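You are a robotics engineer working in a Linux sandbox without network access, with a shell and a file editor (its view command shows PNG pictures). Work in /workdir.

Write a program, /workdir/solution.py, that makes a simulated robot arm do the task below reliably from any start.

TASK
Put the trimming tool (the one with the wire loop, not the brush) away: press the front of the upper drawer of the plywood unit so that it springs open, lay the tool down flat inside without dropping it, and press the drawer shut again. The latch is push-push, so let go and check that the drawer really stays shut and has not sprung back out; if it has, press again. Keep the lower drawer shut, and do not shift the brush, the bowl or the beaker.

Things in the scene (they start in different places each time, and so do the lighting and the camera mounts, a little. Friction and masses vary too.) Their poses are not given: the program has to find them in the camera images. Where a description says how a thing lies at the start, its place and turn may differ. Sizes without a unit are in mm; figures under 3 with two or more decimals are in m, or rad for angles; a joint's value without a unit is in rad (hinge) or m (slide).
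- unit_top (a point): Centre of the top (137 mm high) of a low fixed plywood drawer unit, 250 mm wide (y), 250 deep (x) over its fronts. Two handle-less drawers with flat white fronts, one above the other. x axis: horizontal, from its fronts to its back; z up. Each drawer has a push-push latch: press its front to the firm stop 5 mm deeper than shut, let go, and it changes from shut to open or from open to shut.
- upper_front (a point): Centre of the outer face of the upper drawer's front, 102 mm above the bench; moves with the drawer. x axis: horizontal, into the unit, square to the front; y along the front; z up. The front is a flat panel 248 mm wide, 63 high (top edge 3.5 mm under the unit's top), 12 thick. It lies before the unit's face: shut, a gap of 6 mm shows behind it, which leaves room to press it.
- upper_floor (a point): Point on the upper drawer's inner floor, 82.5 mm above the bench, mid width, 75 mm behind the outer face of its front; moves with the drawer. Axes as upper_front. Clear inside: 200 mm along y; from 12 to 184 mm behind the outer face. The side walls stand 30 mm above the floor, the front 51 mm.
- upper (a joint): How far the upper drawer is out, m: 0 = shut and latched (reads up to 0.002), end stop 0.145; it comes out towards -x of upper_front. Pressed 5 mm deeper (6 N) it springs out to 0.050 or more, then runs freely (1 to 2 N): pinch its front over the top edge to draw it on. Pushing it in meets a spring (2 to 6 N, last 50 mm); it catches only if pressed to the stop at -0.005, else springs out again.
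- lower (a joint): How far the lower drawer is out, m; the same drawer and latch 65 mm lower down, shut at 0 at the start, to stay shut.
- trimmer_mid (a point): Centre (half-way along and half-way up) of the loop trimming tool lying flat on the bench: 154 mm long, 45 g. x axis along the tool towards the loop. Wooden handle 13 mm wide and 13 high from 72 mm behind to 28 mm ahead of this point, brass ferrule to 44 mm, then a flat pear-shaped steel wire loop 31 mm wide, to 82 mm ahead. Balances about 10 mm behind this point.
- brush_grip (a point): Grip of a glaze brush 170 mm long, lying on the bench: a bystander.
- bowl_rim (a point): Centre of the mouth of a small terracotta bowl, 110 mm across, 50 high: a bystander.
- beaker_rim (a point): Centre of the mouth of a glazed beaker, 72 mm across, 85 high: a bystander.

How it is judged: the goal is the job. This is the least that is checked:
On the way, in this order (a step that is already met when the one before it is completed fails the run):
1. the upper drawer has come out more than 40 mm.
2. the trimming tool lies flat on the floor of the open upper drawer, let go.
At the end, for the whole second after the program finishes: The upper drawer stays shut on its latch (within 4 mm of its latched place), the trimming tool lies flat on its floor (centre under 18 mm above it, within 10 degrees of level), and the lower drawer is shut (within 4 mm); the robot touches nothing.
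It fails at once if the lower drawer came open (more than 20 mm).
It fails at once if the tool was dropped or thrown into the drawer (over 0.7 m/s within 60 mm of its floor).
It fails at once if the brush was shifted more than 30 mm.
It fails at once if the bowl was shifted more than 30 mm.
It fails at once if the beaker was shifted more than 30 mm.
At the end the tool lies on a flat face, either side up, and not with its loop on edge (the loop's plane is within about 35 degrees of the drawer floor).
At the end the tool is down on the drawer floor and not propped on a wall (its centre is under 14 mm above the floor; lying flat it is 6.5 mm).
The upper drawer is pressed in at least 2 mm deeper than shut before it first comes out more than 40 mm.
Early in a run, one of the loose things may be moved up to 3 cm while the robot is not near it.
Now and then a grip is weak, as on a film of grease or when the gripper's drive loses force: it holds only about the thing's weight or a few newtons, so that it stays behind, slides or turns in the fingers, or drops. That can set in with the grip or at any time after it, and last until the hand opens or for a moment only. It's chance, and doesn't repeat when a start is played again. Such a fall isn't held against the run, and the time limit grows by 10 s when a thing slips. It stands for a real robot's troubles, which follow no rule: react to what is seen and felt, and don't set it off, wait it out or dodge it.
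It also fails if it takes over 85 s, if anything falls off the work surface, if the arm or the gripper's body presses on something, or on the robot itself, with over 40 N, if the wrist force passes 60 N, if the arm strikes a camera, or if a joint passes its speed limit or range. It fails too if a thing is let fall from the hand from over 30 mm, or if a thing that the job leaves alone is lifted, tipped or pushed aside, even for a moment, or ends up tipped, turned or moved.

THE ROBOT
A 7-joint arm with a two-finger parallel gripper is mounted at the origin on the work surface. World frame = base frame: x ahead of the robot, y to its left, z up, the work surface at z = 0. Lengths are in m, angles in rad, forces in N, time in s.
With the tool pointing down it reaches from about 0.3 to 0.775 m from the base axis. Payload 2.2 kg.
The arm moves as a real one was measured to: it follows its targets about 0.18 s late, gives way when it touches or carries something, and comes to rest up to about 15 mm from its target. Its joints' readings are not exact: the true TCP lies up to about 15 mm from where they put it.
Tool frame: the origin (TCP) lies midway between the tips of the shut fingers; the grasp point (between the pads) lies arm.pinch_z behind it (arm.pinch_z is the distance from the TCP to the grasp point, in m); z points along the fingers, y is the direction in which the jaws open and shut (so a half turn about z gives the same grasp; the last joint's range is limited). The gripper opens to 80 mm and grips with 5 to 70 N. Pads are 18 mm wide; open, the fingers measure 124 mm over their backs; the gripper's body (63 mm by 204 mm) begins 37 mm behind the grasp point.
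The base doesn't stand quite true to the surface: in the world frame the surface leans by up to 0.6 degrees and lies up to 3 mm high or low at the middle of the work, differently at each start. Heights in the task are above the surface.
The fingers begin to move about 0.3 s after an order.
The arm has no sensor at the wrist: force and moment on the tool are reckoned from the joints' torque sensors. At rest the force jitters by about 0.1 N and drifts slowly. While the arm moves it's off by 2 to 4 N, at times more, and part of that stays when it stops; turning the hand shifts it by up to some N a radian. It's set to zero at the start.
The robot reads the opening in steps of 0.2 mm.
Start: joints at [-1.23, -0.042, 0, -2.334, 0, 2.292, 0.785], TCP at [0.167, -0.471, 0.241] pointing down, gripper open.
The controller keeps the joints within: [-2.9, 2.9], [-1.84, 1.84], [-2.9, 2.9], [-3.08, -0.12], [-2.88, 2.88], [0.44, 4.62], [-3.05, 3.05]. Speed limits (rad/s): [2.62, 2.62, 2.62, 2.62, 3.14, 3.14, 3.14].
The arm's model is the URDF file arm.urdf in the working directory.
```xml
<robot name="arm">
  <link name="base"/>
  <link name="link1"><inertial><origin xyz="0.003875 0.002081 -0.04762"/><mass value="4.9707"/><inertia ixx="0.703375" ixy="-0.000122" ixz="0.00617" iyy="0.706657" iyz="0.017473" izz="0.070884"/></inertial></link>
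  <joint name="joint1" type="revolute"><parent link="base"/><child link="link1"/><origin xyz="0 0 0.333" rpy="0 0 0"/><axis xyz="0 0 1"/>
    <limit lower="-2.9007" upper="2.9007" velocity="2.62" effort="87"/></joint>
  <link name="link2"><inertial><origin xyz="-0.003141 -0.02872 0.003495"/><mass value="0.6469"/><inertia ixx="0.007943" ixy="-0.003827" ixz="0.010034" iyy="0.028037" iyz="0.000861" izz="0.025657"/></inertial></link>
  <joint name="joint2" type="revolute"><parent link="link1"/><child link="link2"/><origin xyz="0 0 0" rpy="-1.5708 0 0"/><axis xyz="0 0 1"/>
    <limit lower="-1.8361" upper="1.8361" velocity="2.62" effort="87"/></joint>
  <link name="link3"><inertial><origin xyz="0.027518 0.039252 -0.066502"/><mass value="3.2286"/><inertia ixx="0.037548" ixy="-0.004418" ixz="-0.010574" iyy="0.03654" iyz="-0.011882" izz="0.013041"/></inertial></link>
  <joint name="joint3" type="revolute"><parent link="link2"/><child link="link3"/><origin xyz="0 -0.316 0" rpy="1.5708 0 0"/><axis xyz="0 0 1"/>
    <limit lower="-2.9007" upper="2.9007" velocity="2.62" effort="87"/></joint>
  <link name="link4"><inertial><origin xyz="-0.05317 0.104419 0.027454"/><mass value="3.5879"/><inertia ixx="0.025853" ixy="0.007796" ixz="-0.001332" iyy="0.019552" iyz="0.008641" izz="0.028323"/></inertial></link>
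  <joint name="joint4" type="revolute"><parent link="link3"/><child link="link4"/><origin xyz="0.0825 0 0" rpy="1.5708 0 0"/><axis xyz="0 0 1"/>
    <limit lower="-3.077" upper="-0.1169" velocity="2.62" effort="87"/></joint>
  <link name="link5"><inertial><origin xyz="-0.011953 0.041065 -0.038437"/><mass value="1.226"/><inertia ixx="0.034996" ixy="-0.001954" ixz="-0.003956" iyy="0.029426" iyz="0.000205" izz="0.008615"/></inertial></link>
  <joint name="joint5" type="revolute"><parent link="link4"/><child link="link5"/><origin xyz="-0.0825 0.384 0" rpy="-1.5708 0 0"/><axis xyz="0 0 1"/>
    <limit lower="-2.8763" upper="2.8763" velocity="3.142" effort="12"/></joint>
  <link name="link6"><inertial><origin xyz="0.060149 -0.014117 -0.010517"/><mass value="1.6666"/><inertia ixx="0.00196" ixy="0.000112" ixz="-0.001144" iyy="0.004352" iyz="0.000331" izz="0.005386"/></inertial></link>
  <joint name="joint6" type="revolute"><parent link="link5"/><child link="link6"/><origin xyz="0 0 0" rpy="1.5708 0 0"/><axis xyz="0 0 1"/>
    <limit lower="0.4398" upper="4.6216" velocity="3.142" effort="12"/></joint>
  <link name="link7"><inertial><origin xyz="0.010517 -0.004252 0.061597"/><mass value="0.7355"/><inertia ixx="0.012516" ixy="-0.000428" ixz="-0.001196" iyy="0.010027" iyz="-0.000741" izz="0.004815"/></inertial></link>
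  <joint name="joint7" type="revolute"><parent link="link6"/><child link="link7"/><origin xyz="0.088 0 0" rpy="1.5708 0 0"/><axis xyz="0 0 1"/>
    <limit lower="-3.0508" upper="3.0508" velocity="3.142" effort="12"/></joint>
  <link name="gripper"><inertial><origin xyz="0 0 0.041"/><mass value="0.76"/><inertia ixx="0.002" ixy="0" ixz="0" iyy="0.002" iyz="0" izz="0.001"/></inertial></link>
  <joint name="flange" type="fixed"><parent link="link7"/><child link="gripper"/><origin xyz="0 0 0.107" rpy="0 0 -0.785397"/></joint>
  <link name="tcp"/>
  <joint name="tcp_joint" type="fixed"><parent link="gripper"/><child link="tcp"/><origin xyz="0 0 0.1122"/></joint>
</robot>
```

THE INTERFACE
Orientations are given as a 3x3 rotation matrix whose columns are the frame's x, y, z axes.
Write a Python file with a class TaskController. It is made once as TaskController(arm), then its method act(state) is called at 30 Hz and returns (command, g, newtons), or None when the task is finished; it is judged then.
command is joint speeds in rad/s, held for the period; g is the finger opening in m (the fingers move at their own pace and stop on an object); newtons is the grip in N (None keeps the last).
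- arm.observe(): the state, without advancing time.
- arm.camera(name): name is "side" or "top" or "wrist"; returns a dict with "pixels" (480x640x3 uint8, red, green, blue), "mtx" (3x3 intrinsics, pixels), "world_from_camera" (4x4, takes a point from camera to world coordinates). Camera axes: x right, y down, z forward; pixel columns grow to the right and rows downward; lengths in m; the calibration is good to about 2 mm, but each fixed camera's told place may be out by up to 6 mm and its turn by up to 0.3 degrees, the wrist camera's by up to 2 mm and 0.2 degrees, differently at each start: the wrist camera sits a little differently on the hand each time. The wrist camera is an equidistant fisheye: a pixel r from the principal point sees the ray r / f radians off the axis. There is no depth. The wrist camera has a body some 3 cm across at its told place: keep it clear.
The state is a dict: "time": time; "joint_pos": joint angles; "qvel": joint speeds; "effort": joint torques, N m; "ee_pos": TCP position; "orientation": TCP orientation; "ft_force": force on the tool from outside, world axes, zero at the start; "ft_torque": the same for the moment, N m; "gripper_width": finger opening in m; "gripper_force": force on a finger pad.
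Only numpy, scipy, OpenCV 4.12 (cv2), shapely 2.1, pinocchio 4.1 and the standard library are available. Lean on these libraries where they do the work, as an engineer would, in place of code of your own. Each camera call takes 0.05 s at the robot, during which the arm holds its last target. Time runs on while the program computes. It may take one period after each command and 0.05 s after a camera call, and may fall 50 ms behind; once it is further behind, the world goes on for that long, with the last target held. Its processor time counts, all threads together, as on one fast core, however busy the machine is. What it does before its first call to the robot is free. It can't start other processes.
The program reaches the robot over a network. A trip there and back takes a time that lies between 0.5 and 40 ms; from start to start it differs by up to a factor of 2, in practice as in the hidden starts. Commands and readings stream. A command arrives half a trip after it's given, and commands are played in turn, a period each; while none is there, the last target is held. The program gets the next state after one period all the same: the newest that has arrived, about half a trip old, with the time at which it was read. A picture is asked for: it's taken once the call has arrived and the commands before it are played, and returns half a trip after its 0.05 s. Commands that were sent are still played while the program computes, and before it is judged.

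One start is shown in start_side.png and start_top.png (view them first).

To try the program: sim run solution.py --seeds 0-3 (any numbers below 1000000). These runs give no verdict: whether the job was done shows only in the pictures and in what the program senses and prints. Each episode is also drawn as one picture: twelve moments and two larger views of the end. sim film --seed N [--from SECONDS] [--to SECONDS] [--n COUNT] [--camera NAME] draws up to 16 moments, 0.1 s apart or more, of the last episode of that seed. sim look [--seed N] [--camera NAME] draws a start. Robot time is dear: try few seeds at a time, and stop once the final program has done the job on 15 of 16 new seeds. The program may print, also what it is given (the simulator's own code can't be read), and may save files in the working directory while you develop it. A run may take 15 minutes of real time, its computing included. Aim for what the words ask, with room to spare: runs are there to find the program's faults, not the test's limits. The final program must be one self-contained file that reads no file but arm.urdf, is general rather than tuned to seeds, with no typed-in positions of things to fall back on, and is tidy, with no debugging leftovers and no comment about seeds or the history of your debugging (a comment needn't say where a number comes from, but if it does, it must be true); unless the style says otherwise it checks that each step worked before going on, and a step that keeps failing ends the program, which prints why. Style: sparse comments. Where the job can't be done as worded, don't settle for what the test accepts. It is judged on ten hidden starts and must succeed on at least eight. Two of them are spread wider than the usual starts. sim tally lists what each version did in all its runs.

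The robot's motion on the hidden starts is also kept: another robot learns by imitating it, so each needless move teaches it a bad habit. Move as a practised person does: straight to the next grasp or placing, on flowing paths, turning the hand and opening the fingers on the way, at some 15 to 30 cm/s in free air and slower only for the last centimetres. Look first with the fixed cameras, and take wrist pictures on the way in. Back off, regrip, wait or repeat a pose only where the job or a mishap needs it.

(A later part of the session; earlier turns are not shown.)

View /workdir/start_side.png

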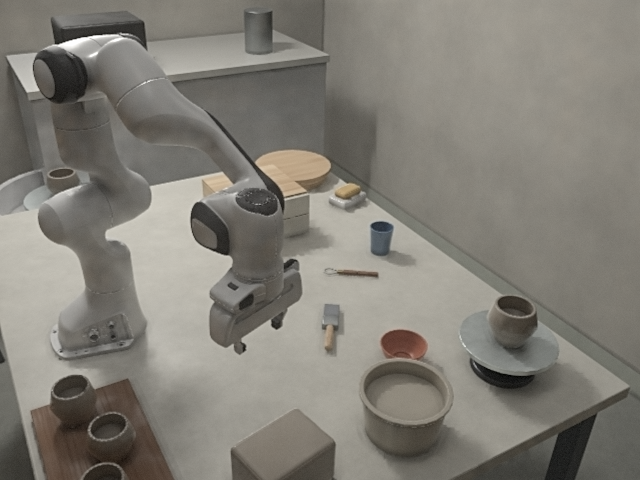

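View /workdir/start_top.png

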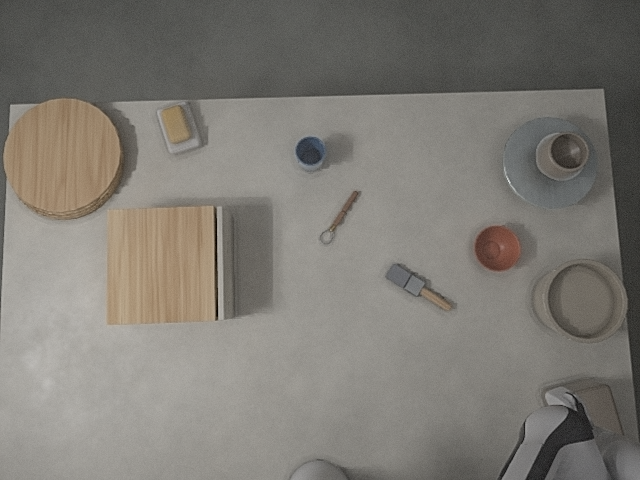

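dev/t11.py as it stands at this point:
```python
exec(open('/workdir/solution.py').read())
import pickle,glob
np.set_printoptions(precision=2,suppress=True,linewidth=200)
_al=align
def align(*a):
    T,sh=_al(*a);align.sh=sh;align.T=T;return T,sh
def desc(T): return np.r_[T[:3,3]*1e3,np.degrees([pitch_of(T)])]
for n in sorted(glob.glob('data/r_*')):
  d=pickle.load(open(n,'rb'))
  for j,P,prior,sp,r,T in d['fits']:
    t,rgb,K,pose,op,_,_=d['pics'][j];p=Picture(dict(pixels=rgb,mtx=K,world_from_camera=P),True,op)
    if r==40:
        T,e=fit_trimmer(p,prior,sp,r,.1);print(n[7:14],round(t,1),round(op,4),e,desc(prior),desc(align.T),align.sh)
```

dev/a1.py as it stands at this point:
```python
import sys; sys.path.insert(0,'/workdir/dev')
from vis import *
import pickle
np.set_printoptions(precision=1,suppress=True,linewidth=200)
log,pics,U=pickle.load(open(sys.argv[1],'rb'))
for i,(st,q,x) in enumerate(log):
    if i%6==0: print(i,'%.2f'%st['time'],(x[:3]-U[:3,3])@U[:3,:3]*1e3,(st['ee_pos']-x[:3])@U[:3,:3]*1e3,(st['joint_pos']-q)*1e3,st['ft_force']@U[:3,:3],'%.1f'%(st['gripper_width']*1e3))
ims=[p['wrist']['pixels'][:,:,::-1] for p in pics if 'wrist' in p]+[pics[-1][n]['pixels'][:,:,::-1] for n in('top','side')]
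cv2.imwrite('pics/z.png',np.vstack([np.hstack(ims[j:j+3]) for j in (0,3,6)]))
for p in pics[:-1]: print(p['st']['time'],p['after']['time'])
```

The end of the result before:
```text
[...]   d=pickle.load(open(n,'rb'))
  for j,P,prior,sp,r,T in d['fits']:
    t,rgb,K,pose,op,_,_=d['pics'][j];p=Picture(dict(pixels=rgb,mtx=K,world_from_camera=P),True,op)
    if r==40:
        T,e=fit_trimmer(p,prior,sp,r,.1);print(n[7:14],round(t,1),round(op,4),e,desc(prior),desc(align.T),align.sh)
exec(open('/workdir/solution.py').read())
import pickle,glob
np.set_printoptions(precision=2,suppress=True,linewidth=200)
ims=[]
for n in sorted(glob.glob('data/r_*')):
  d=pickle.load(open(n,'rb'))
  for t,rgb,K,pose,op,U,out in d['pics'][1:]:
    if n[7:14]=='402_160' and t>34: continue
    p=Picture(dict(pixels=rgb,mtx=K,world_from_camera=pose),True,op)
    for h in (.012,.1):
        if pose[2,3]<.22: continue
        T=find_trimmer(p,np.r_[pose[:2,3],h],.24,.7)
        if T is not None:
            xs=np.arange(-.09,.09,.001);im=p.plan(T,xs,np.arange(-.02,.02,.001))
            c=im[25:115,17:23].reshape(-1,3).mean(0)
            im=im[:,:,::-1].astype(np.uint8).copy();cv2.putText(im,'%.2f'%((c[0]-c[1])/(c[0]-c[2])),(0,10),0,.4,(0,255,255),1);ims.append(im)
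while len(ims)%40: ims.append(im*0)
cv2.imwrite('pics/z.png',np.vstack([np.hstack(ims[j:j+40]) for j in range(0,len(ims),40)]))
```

```bash
cd /workdir && cat -n solution.py | sed -n 785,835p; cat -n solution.py | sed -n '1096,$p'; python dev/t11.py
```

```text
   785	    def tick(self):
   786	        yield
   787	        if np.linalg.norm(self.servo.error[:3]) > 0.07 or np.linalg.norm(self.servo.error[3:]) > 0.6:
   788	            raise GiveUp("the arm is not following its path")
   789	        if self.holding and self.state["gripper_width"] < 0.007:
   790	            raise Mishap("the tool slipped out of the fingers")
   791	
   792	    def wait(self, seconds):
   793	        for _ in range(round(seconds / DT)):
   794	            yield from self.tick()
   795	
   796	    def until_left(self, seconds):
   797	        while self.servo.left > seconds:
   798	            yield from self.tick()
   799	
   800	    def move(self, delta):
   801	        self.servo.stroke(delta)
   802	        yield from self.wait(self.servo.left + 0.2)
   803	
   804	    def at_unit(self, x, z, yaw=None):
   805	        p = apply(self.unit, [x, 0, z])
   806	        return np.r_[p, np.clip(self.servo.goal[YAW], *yaw_range(p)) if yaw is None else yaw]
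   807	
   808	    def hop(self, goal, over, room_out=0.005, room_in=0.005, clear=None):
   809	        """Plans up, across and down as one arc. Below `clear` the hand strays only by the room it is given."""
   810	        start = self.servo.goal
   811	        over = max(over, start[Z], goal[Z])
   812	        clear = CLEAR_HEIGHT + self.shift[Z] if clear is None else clear
   813	        rise, fall, across = over - start[Z], over - goal[Z], (goal - start) * LEVEL
   814	        t_rise, t_fall, t_across = (span_of(d) for d in (rise * UP, fall * UP, across))
   815	        sweep = np.linalg.norm(across[:2]) + 0.1 * abs(across[YAW]) + 1e-6
   816	        leave = 0.0
   817	        if start[Z] < clear:
   818	            leave = max(t_rise * unease((clear - start[Z]) / max(rise, 1e-6)) - t_across * unease(room_out / sweep),
   819	                        t_rise * unease(min(0.035, 0.5 * rise) / max(rise, 1e-6)))
   820	        drop = max(leave + t_across - t_fall, 0.75 * t_rise if rise > 0.002 else 0.0)
   821	        if goal[Z] < clear:
   822	            drop = max(drop, leave + t_across * (1 - unease(room_in / sweep))
   823	                       - t_fall * unease((over - clear) / max(fall, 1e-6)))
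   824	        self.servo.stroke(rise * UP, t_rise)
   825	        self.servo.stroke(across, t_across, leave)
   826	        self.servo.stroke(-fall * UP, t_fall, drop)
   827	
   828	    def room_here(self):
   829	        """How far the hand can swing where it is, below the height of the drawer unit."""
   830	        spot = Point(self.servo.goal[:2] - self.shift[:2]).buffer(0.115, 4)
   831	        return max(0.005, min(spot.distance(shape) for shape, top in self.obstacles(self.out) if top > 0.03))
   832	
   833	    def feel(self, direction, speed, force, furthest, rest):
   834	        """Creeps on until something firm pushes back. False if nothing has by `furthest` along `direction`."""
   835	        servo = self.servo
  1096	        start, held = swung(self.tool, grasp), grasp._replace(twist=0.0)
  1097	        spot = self.free_spot(start if on_bench else self.home, held)
  1098	        turn = wrap(yaw_of(spot) - yaw_of(start))
  1099	        way = [frame(start[:3, 3] * (1 - u) + spot[:3, 3] * u, yaw_of(start) + u * turn) for u in np.linspace(0.15, 1, 7)]
  1100	        obstacles, (lowest, highest) = self.obstacles(self.out), yaw_range(spot[:3, 3])
  1101	        low = on_bench and lowest < grasp.yaw + turn < highest and all(
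  1102	            clearance(grasp_pose(T, held), OPENING, obstacles) > 0.01
  1103	            and all(placed(TRIMMER_OUTLINE, T).distance(shape) > 0.01 for shape, _ in obstacles) for T in way)
  1104	        yield from self.pick(grasp)
  1105	        yield from self.put_down(spot, held, low)
  1106	        self.lost = self.on_edge or not on_bench
  1107	
  1108	    def stow(self, grasp):
  1109	        servo, grasp = self.servo, grasp._replace(twist=0.0)
  1110	        way = plan_insertion(grasp.along, self.out)
  1111	        yaw, side = entry_yaw(self.unit, grasp, way)
  1112	        square = yaw - side * way.entry_turn
  1113	        self.hop(self.at_unit(way.entry_x - self.out, CARRY_HEIGHT, yaw), 0, self.room_here())
  1114	        yield from self.until_left(0.4)
  1115	        tip = self.in_hand(grasp)
  1116	        way = way if tip is None else plan_insertion(tip[0], self.out)
  1117	        if tip is None or way.margin < 0.003:
  1118	            yield from self.put_down(self.free_spot(self.home, grasp), grasp)
  1119	            raise Mishap("the tool moved in the fingers")
  1120	
  1121	        floor = FLOOR + HALF_THICK + tip[2]
  1122	        entry = self.at_unit(way.entry_x - self.out, floor + 0.022, square + side * way.entry_turn)
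  1123	        inside = self.at_unit(way.x - self.out, floor + 0.008, square + side * way.turn)
  1124	        turn = (inside - entry) * LEVEL
  1125	        servo.stroke((entry - servo.goal) * LEVEL, 0.4)
  1126	        servo.stroke((entry[Z] - servo.goal[Z]) * UP, 0.75, 0.25)
  1127	        servo.stroke(turn, span_of(turn), 0.8)
  1128	        servo.stroke((inside[Z] - entry[Z]) * UP, 0.55, 0.35 + span_of(turn))
  1129	        rest, blocked = self.state["ft_force"], False
  1130	        while servo.left > 0.15 and not blocked:
  1131	            yield from self.tick()
  1132	            blocked = self.state["ft_force"][Z] - rest[Z] > 5 and servo.error[Z] < -0.006
  1133	        if not blocked:
  1134	            met = yield from self.feel(-UP, 0.02, 2.5, 0.03 - inside[Z], self.state["ft_force"])
  1135	            blocked = not met or within(self.unit, self.state["ee_pos"])[2] > floor + 0.008
  1136	        if blocked:
  1137	            servo.halt()
  1138	            servo.touching = False
  1139	            yield from self.move(np.r_[entry[:2], max(entry[Z], servo.pose[Z] + 0.012), entry[YAW]] - servo.goal)
  1140	            yield from self.put_down(self.free_spot(self.home, grasp), grasp)
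  1141	            raise Mishap("the tool did not come down on the drawer's floor")
  1142	        tool = frame(self.state["ee_pos"], inside[YAW] + (grasp.flip < 0) * np.pi) @ frame(-tip)
  1143	        yield from self.release()
  1144	
  1145	        self.head_for_front(0.03)
  1146	        while servo.pose[Z] < tool[2, 3] + 0.055:
  1147	            yield from self.tick()
  1148	        tool, ends = fit_trimmer(self.wrist(), tool, [0.006, 0.006, 0.003, 0.001, 0.04, 0.05], 16)
  1149	        if not ends or not self.lies_in_drawer(tool):
  1150	            raise Mishap("the tool does not seem to lie flat in the drawer")
  1151	
  1152	    def locate(self, picture, centre, reach, shift):
  1153	        """Searches a picture at each height that the tool can have come to rest at."""
  1154	        unit = frame(shift) @ self.unit_seen
  1155	        for support in (0.0, FLOOR + 0.01, UNIT_TOP):
  1156	            tool = find_trimmer(picture, np.r_[centre[:2], support + HALF_THICK + shift[Z]], reach, least=0.7)
  1157	            if tool is not None:
  1158	                x, y, _ = within(unit, tool[:3, 3])
  1159	                spare = 0.025 if support else -0.005
  1160	                over = -self.out - spare < x < UNIT_BACK and abs(y) < UNIT_HALF + spare
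  1161	                if support == (0.0 if not over else FLOOR + 0.01 if x < UNIT_FACE + 0.02 else UNIT_TOP):
  1162	                    return frame(self.shift - shift) @ tool
  1163	        return None
  1164	
  1165	    def recover(self):
  1166	        """Finds the tool after a mishap. True if it already lies flat in the drawer."""
  1167	        servo = self.servo
  1168	        self.opening, self.grip = OPENING, GRIP
  1169	        yield from self.wait(0.15)
  1170	        yield from self.move(max(CARRY_HEIGHT + self.shift[Z] - servo.goal[Z], 0) * UP)
  1171	        tool = self.locate(self.wrist(), servo.goal, 0.24, self.shift)
  1172	        for attempt in range(3):
  1173	            top = Picture(self.arm.camera("top"))
  1174	            self.bystanders.update(find_bystanders(top))
  1175	            if tool is None:
  1176	                tool = self.locate(top, (0.52, -0.05), 0.45, np.zeros(3))
  1177	            if tool is not None:
  1178	                break
  1179	            if attempt == 2:
  1180	                raise GiveUp("the tool cannot be found")
  1181	            if attempt == 1 and self.out > 0.07:
  1182	                yield from self.push_back()
  1183	            self.hop(0.25 * servo.goal + 0.75 * self.first_pose, VIEW_HEIGHT)
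  1184	            yield from self.wait(servo.left)
  1185	
  1186	        yaw = servo.goal[YAW]
  1187	        view = apply(frame(tool[:3, 3], yaw), [-0.04, 0, 0.11])
  1188	        view[Z] = max(view[Z], CARRY_HEIGHT + self.shift[Z])
  1189	        self.hop(np.r_[view, np.clip(yaw, *yaw_range(view))], view[Z])
  1190	        yield from self.wait(servo.left + 0.1)
  1191	        picture = self.wrist()
  1192	        tool = self.sight(picture, tool, is_raised(tool))
  1193	        if tool is None:
  1194	            raise Mishap("the tool is not where it was seen")
  1195	        self.tool, self.on_edge, self.lost = frame(-self.shift) @ tool, loop_on_edge(picture, tool), False
  1196	        if not is_raised(tool):
  1197	            self.tool = frame([*self.tool[:2, 3], HALF_THICK], yaw_of(tool))
  1198	            self.bench_level = tool[2, 3] - HALF_THICK
  1199	        return self.lies_in_drawer(tool) and not self.on_edge
  1200	
  1201	    def topple(self):
  1202	        """Brushes a fingertip across the top of a loop that stands on edge. False if there is no room to."""
  1203	        servo, raised = self.servo, is_raised(self.tool)
  1204	        obstacles = self.obstacles(self.out, hollow=raised)
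  1205	        height = (FLOOR if raised else 0.0) + 0.023
  1206	        options = []
  1207	        for along, side, quarter in product((0.060, 0.066, 0.072), (-1, 1), range(4)):
  1208	            yaw = reachable(yaw_of(self.tool) + quarter * np.pi / 2, self.tool[:3, 3])
  1209	            if yaw is not None:
  1210	                ends = [np.r_[apply(self.tool, [along, side * y, 0])[:2], height, yaw] for y in (0.023, -0.004)]
  1211	                room = min(clearance(pose, 0.0, obstacles) for pose in ends)
  1212	                options.append((min(room, 0.015) - 0.002 * abs(yaw - servo.goal[YAW]) - 0.1 * abs(along - 0.066), room, ends))
  1213	        _, room, (start, end) = max(options, key=lambda option: option[0])
  1214	        if room < 0.002:
  1215	            return False
  1216	        self.opening = 0.0
  1217	        self.hop(start + [*self.shift[:2], self.shift[Z] if raised else self.bench_level, 0], CARRY_HEIGHT)
  1218	        yield from self.wait(servo.left)
  1219	        servo.stroke(end - start, 0.7)
  1220	        yield from self.wait(0.7)
  1221	        self.lost = True
  1222	        return True
402_160 33.1 0.0129 0 [10.   0.   3.5 -0. ] [ 9.33  0.11  3.66 -0.47] [0.   1.   0.   0.   0.   0.57]
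402_160 43.2 0.0129 0 [10.   0.   3.5 -0. ] [ 9.26 -0.02  3.66 -0.48] [0.   1.   0.   0.   0.   0.57]
402_160 53.6 0.0129 0 [10.   0.   3.5 -0. ] [ 9.28 -0.02  3.66 -0.49] [0.   1.   0.   0.   0.   0.57]
402_160 64.0 0.0129 0 [10.   0.   3.5 -0. ] [ 7.32 -0.02  3.62 -0.44] [0.   0.9  0.   0.14 0.   0.43]
402_160 74.4 0.0129 0 [10.   0.   3.5 -0. ] [ 9.26 -0.02  3.66 -0.48] [0.   1.   0.   0.   0.   0.57]
430_148 29.4 0.0129 1 [-34.    0.    3.5  -0. ] [-31.38   0.24   3.64   1.74] [1.  0.  0.4 0.  0.4 0. ]
482_186 14.4 0.0129 0 [10.   0.   4.5 -0. ] [ 8.57 -0.16  4.64 -0.5 ] [0.   1.   0.   0.29 0.   0.29]
484_246 18.6 0.0127 1 [10.   0.   3.5 -0. ] [10.39 -0.25  3.66 -0.5 ] [0.   1.   0.   0.43 0.   0.57]
493_085 13.2 0.019 0 [10.   0.   3.5 -0. ] [10.13  0.91  3.49  0.06] [0.   0.   0.   0.14 0.   0.  ]
515_151 14.8 0.0127 1 [-10.    0.    3.5  -0. ] [-7.9  -0.68  3.36 -0.61] [1.  0.  0.9 0.  0.8 0. ]
523_136 22.0 0.0129 1 [-10.    0.    3.5  -0. ] [-12.35  -0.16   3.38  -0.79] [1.  0.  0.8 0.  0.8 0. ]
541_190 20.0 0.0129 1 [10.   0.   3.5 -0. ] [ 8.92 -1.45  3.66 -0.49] [0.   1.   0.   0.57 0.   0.57]
542_258 16.1 0.0129 1 [-10.    0.    3.5  -0. ] [-12.29   0.83   3.5   -0.53] [0.9 0.  0.8 0.  0.8 0. ]
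548_223 14.2 0.0173 0 [-10.    0.    3.5  -0. ] [-3.28 -0.85  3.52  0.19] [0.1 0.  0.  0.  0.  0. ]
548_223 32.1 0.0129 1 [-10.    0.    3.5  -0. ] [-12.64   0.94   3.44  -0.34] [1.  0.  0.8 0.  0.8 0. ]
566_159 21.6 0.0127 1 [10.   0.   3.5 -0. ] [ 9.89  0.86  3.7  -0.6 ] [0.   1.   0.   0.57 0.   0.57]
634_123 15.5 0.0129 1 [10.   0.   3.5 -0. ] [10.    0.11  3.68 -0.56] [0.   1.   0.   0.57 0.   0.43]
635_060 19.6 0.0129 1 [10.   0.   3.5 -0. ] [ 9.02  0.03  3.65 -0.47] [0.   1.   0.   0.57 0.   0.57]
```

```bash
cd /workdir && cat > dev/t13.py <<'E'
exec(open('/workdir/solution.py').read())
import pickle,glob
ims=[]
for n in sorted(glob.glob('data/r_*')):
  d=pickle.load(open(n,'rb'));k=0
  for j,P,prior,sp,r,T in d['fits']:
    t,rgb,K,pose,op,_,_=d['pics'][j];p=Picture(dict(pixels=rgb,mtx=K,world_from_camera=P),True,op)
    if r==40 and k<2:
        k+=1
        im=rgb[:,:,::-1].copy()
        for x in np.r_[np.linspace(-.066,-.018,10),np.linspace(-.007,.022,7),.044]:
          for y in(-.0063,.0063):
            uv=p.project(apply(prior,[x,y,.004]));cv2.circle(im,tuple(uv.round().astype(int)),2,(0,255,0) if p.sees(uv) else (0,0,255),-1)
        ims.append(im[:,170:470])
while len(ims)%6: ims.append(ims[0]*0)
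cv2.imwrite('pics/z.png',np.vstack([np.hstack(ims[j:j+6]) for j in range(0,len(ims),6)]))
E
python dev/t13.py
```

View /workdir/pics/z.png

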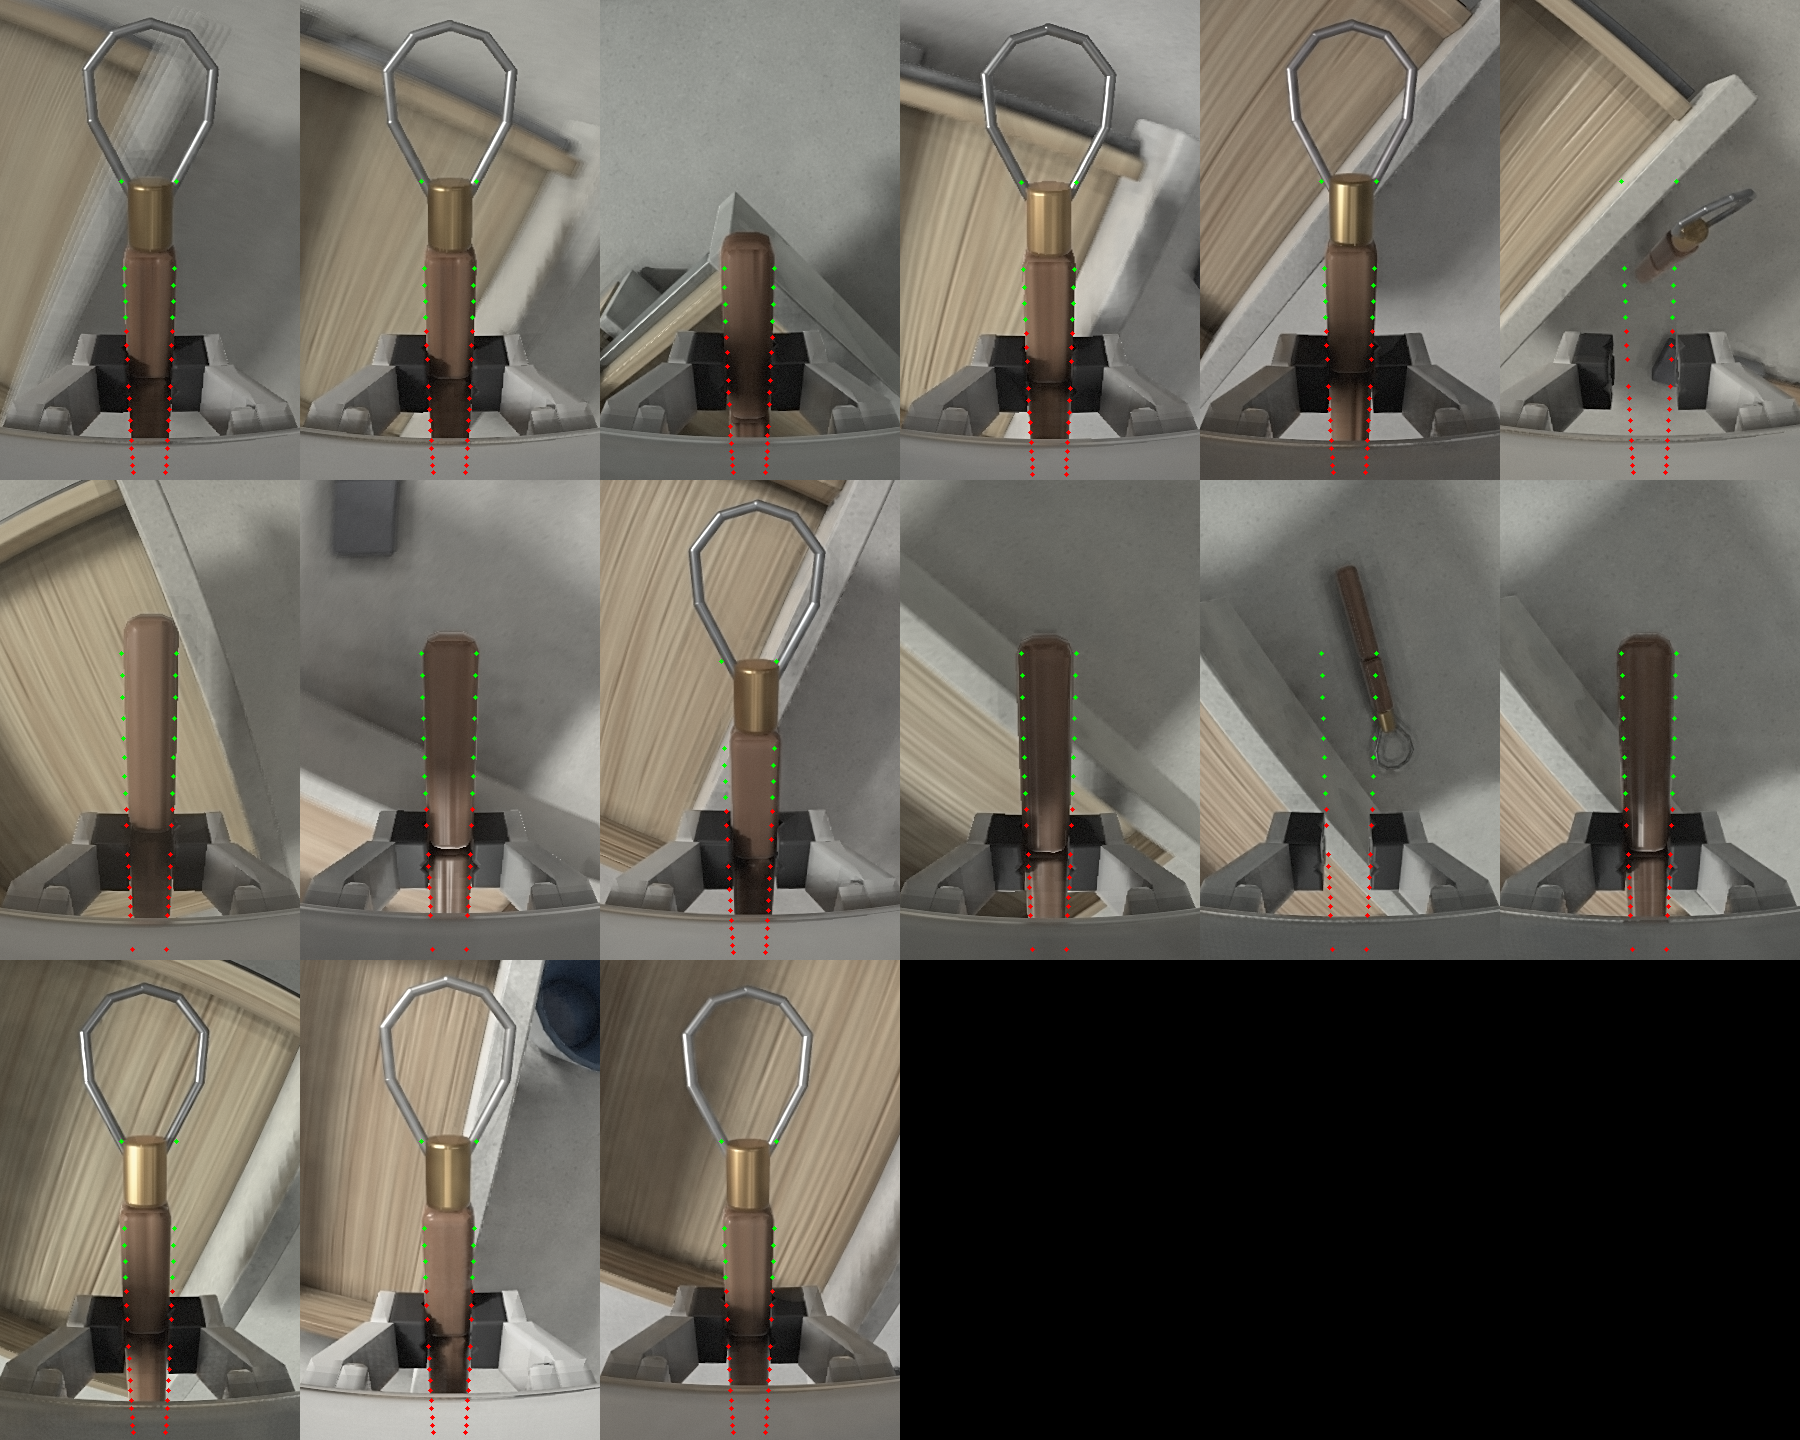

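```bash
cd /workdir && cat > dev/t14.py <<'E'
exec(open('/workdir/solution.py').read())
import pickle,glob
np.set_printoptions(precision=1,suppress=True,linewidth=200)
_tr=trace
def trace(p,T,e,r):
    m=_tr(p,T,e,r)
    if len(m.uv) and e.swell: print('  ',r,e.out,((p.project(apply(T,m.points))-m.uv)*m.normal).sum(1))
    return m
for n in ['402_160','482_186','634_123']:
  d=pickle.load(open('data/r_%s.pkl'%n,'rb'))
  for j,P,prior,sp,r,T in d['fits']:
    t,rgb,K,pose,op,_,_=d['pics'][j];p=Picture(dict(pixels=rgb,mtx=K,world_from_camera=P),True,op)
    if r==40:
        print(n,P[:3,3]*1e3);fit_trimmer(p,prior,sp,r,.1)
        for v in (275,300): print(rgb[v,286:304].T, rgb[v,338:356].T,sep='\n')
        break
E
python dev/t14.py
```

```text
402_160 [71.2 -0.1 92.2]
   40 (0, -1, 0) [-2.8 -2.6 -1.9 -2.8]
   40 (0, 1, 0) [-0.6 -1.  -0.6 -1.1]
   7 (0, -1, 0) [-1.1 -1.5 -1.6 -1.2]
   7 (0, 1, 0) [-1.7 -1.4 -1.3 -1.4]
   4 (0, -1, 0) [-1.5 -2.  -1.  -1.3]
   4 (0, 1, 0) [-1.7 -1.5 -1.2 -1.5]
[[ 92  90  91  90  90  94  91 130 137 111 108 112 114 111 109 107 108 103]
 [ 91  89  90  89  88  90  84 119 122  92  85  88  90  87  85  83  84  80]
 [ 87  84  86  84  83  84  77 108 109  77  69  71  72  70  68  66  68  64]]
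[[83 78 73 68 61 60 55 66 88 95 90 92 87 92 89 93 92 92]
 [67 62 57 53 47 48 44 58 82 91 88 91 87 92 89 93 92 91]
 [55 51 47 43 38 40 37 52 77 86 83 86 82 88 84 88 88 87]]
[[ 88  87  89  92  91  90  89  93 101 122 107 109 112 114 109 112 103 101]
 [ 88  86  88  91  90  88  86  87  90 107  88  87  89  90  85  88  80  78]
 [ 83  82  84  87  85  84  80  80  81  95  74  71  72  73  68  71  63  61]]
[[76 72 63 62 65 63 54 73 95 90 91 89 90 91 94 95 92 91]
 [61 58 50 49 53 52 45 67 91 87 90 88 90 90 93 95 91 91]
 [50 47 40 39 44 43 38 60 85 83 85 84 85 86 89 91 87 87]]
482_186 [71.2 -0.1 92.2]
   40 (0, -1, 0) [-1.8 -1.5 -0.9 -6.4]
   40 (0, 1, 0) [-1.3 -1.9 -0.5 -2.3]
   7 (0, -1, 0) [-0.9 -0.5 -1.6]
   7 (0, 1, 0) [-1.9 -1.4  0.3]
   4 (0, -1, 0) [-0.9 -0.4 -2.9]
   4 (0, 1, 0) [-2.4 -1.4 -0.5]
[[178 172 173 177 178 177 156 174 174 148 141 143 146 144 144 143 132 124]
 [164 158 159 163 163 160 137 152 150 122 113 115 117 116 116 116 105  98]
 [138 133 134 138 139 136 115 131 129 101  92  94  96  94  95  95  85  79]]
[[ 78  72  67  66  66  63  65  74 116 116 156 186 199 202 198 198 198 196]
 [ 61  56  52  52  53  50  53  63 106 107 149 180 194 197 193 193 194 191]
 [ 48  45  41  42  43  40  42  51  93  95 137 168 183 186 183 183 183 181]]
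[[176 186 191 195 196 191 183 172 151 147 146 137 141 142 141 143 138 132]
 [162 172 177 181 182 177 167 153 129 122 119 109 113 114 113 115 111 105]
 [136 145 150 154 156 152 142 130 107 101  98  88  92  93  92  95  91  86]]
[[ 75  63  57  57  53  43 158 215 205 204 201 201 198 199 199 201 198 199]
 [ 59  48  44  45  41  34 149 209 199 199 197 197 193 195 194 197 194 195]
 [ 47  38  35  35  32  24 140 199 189 188 186 187 183 185 185 187 184 186]]
634_123 [71.2 -0.1 92.2]
   40 (0, -1, 0) [ 0.1 -0.6 -0.2 -0.3]
   40 (0, 1, 0) [-1.4 -2.1 -2.2 -2.6]
   7 (0, -1, 0) [-0.7 -1.1 -0.9 -0.9]
   7 (0, 1, 0) [-0.5 -1.  -1.1 -1.1]
   4 (0, -1, 0) [-0.7 -1.2 -0.8 -0.8]
   4 (0, 1, 0) [-0.5 -1.  -1.2 -1.5]
[[175 177 187 189 164 161 166 160 148 151 152 148 150 149 151 153 149 149]
 [157 159 170 171 145 140 143 134 120 122 121 117 119 118 121 124 119 120]
 [133 135 145 148 123 119 123 113  99 100 100  96  98  97 101 104 100 101]]
[[ 84  78  72  77  75  95 145 195 190 183 125  98 104 115 116 116 117 116]
 [ 65  61  56  63  64  87 140 193 188 183 125  98 103 115 116 115 116 115]
 [ 52  49  45  53  56  80 133 187 183 178 120  93  99 110 111 111 112 111]]
[[154 160 200 197 197 200 195 174 145 141 145 145 150 147 151 146 145 142]
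 [136 142 182 179 179 181 175 151 119 114 116 116 120 117 122 117 116 114]
 [111 117 157 153 154 157 152 130  99  93  95  95 100  97 102  98  97  94]]
[[ 83  77  80  73  87 112 121 122 117 118 116 115 119 111 114 115 115 115]
 [ 66  61  66  60  77 104 116 118 114 116 114 113 118 110 113 113 114 114]
 [ 55  51  56  51  69  97 110 113 109 111 109 108 113 105 108 109 109 109]]
```

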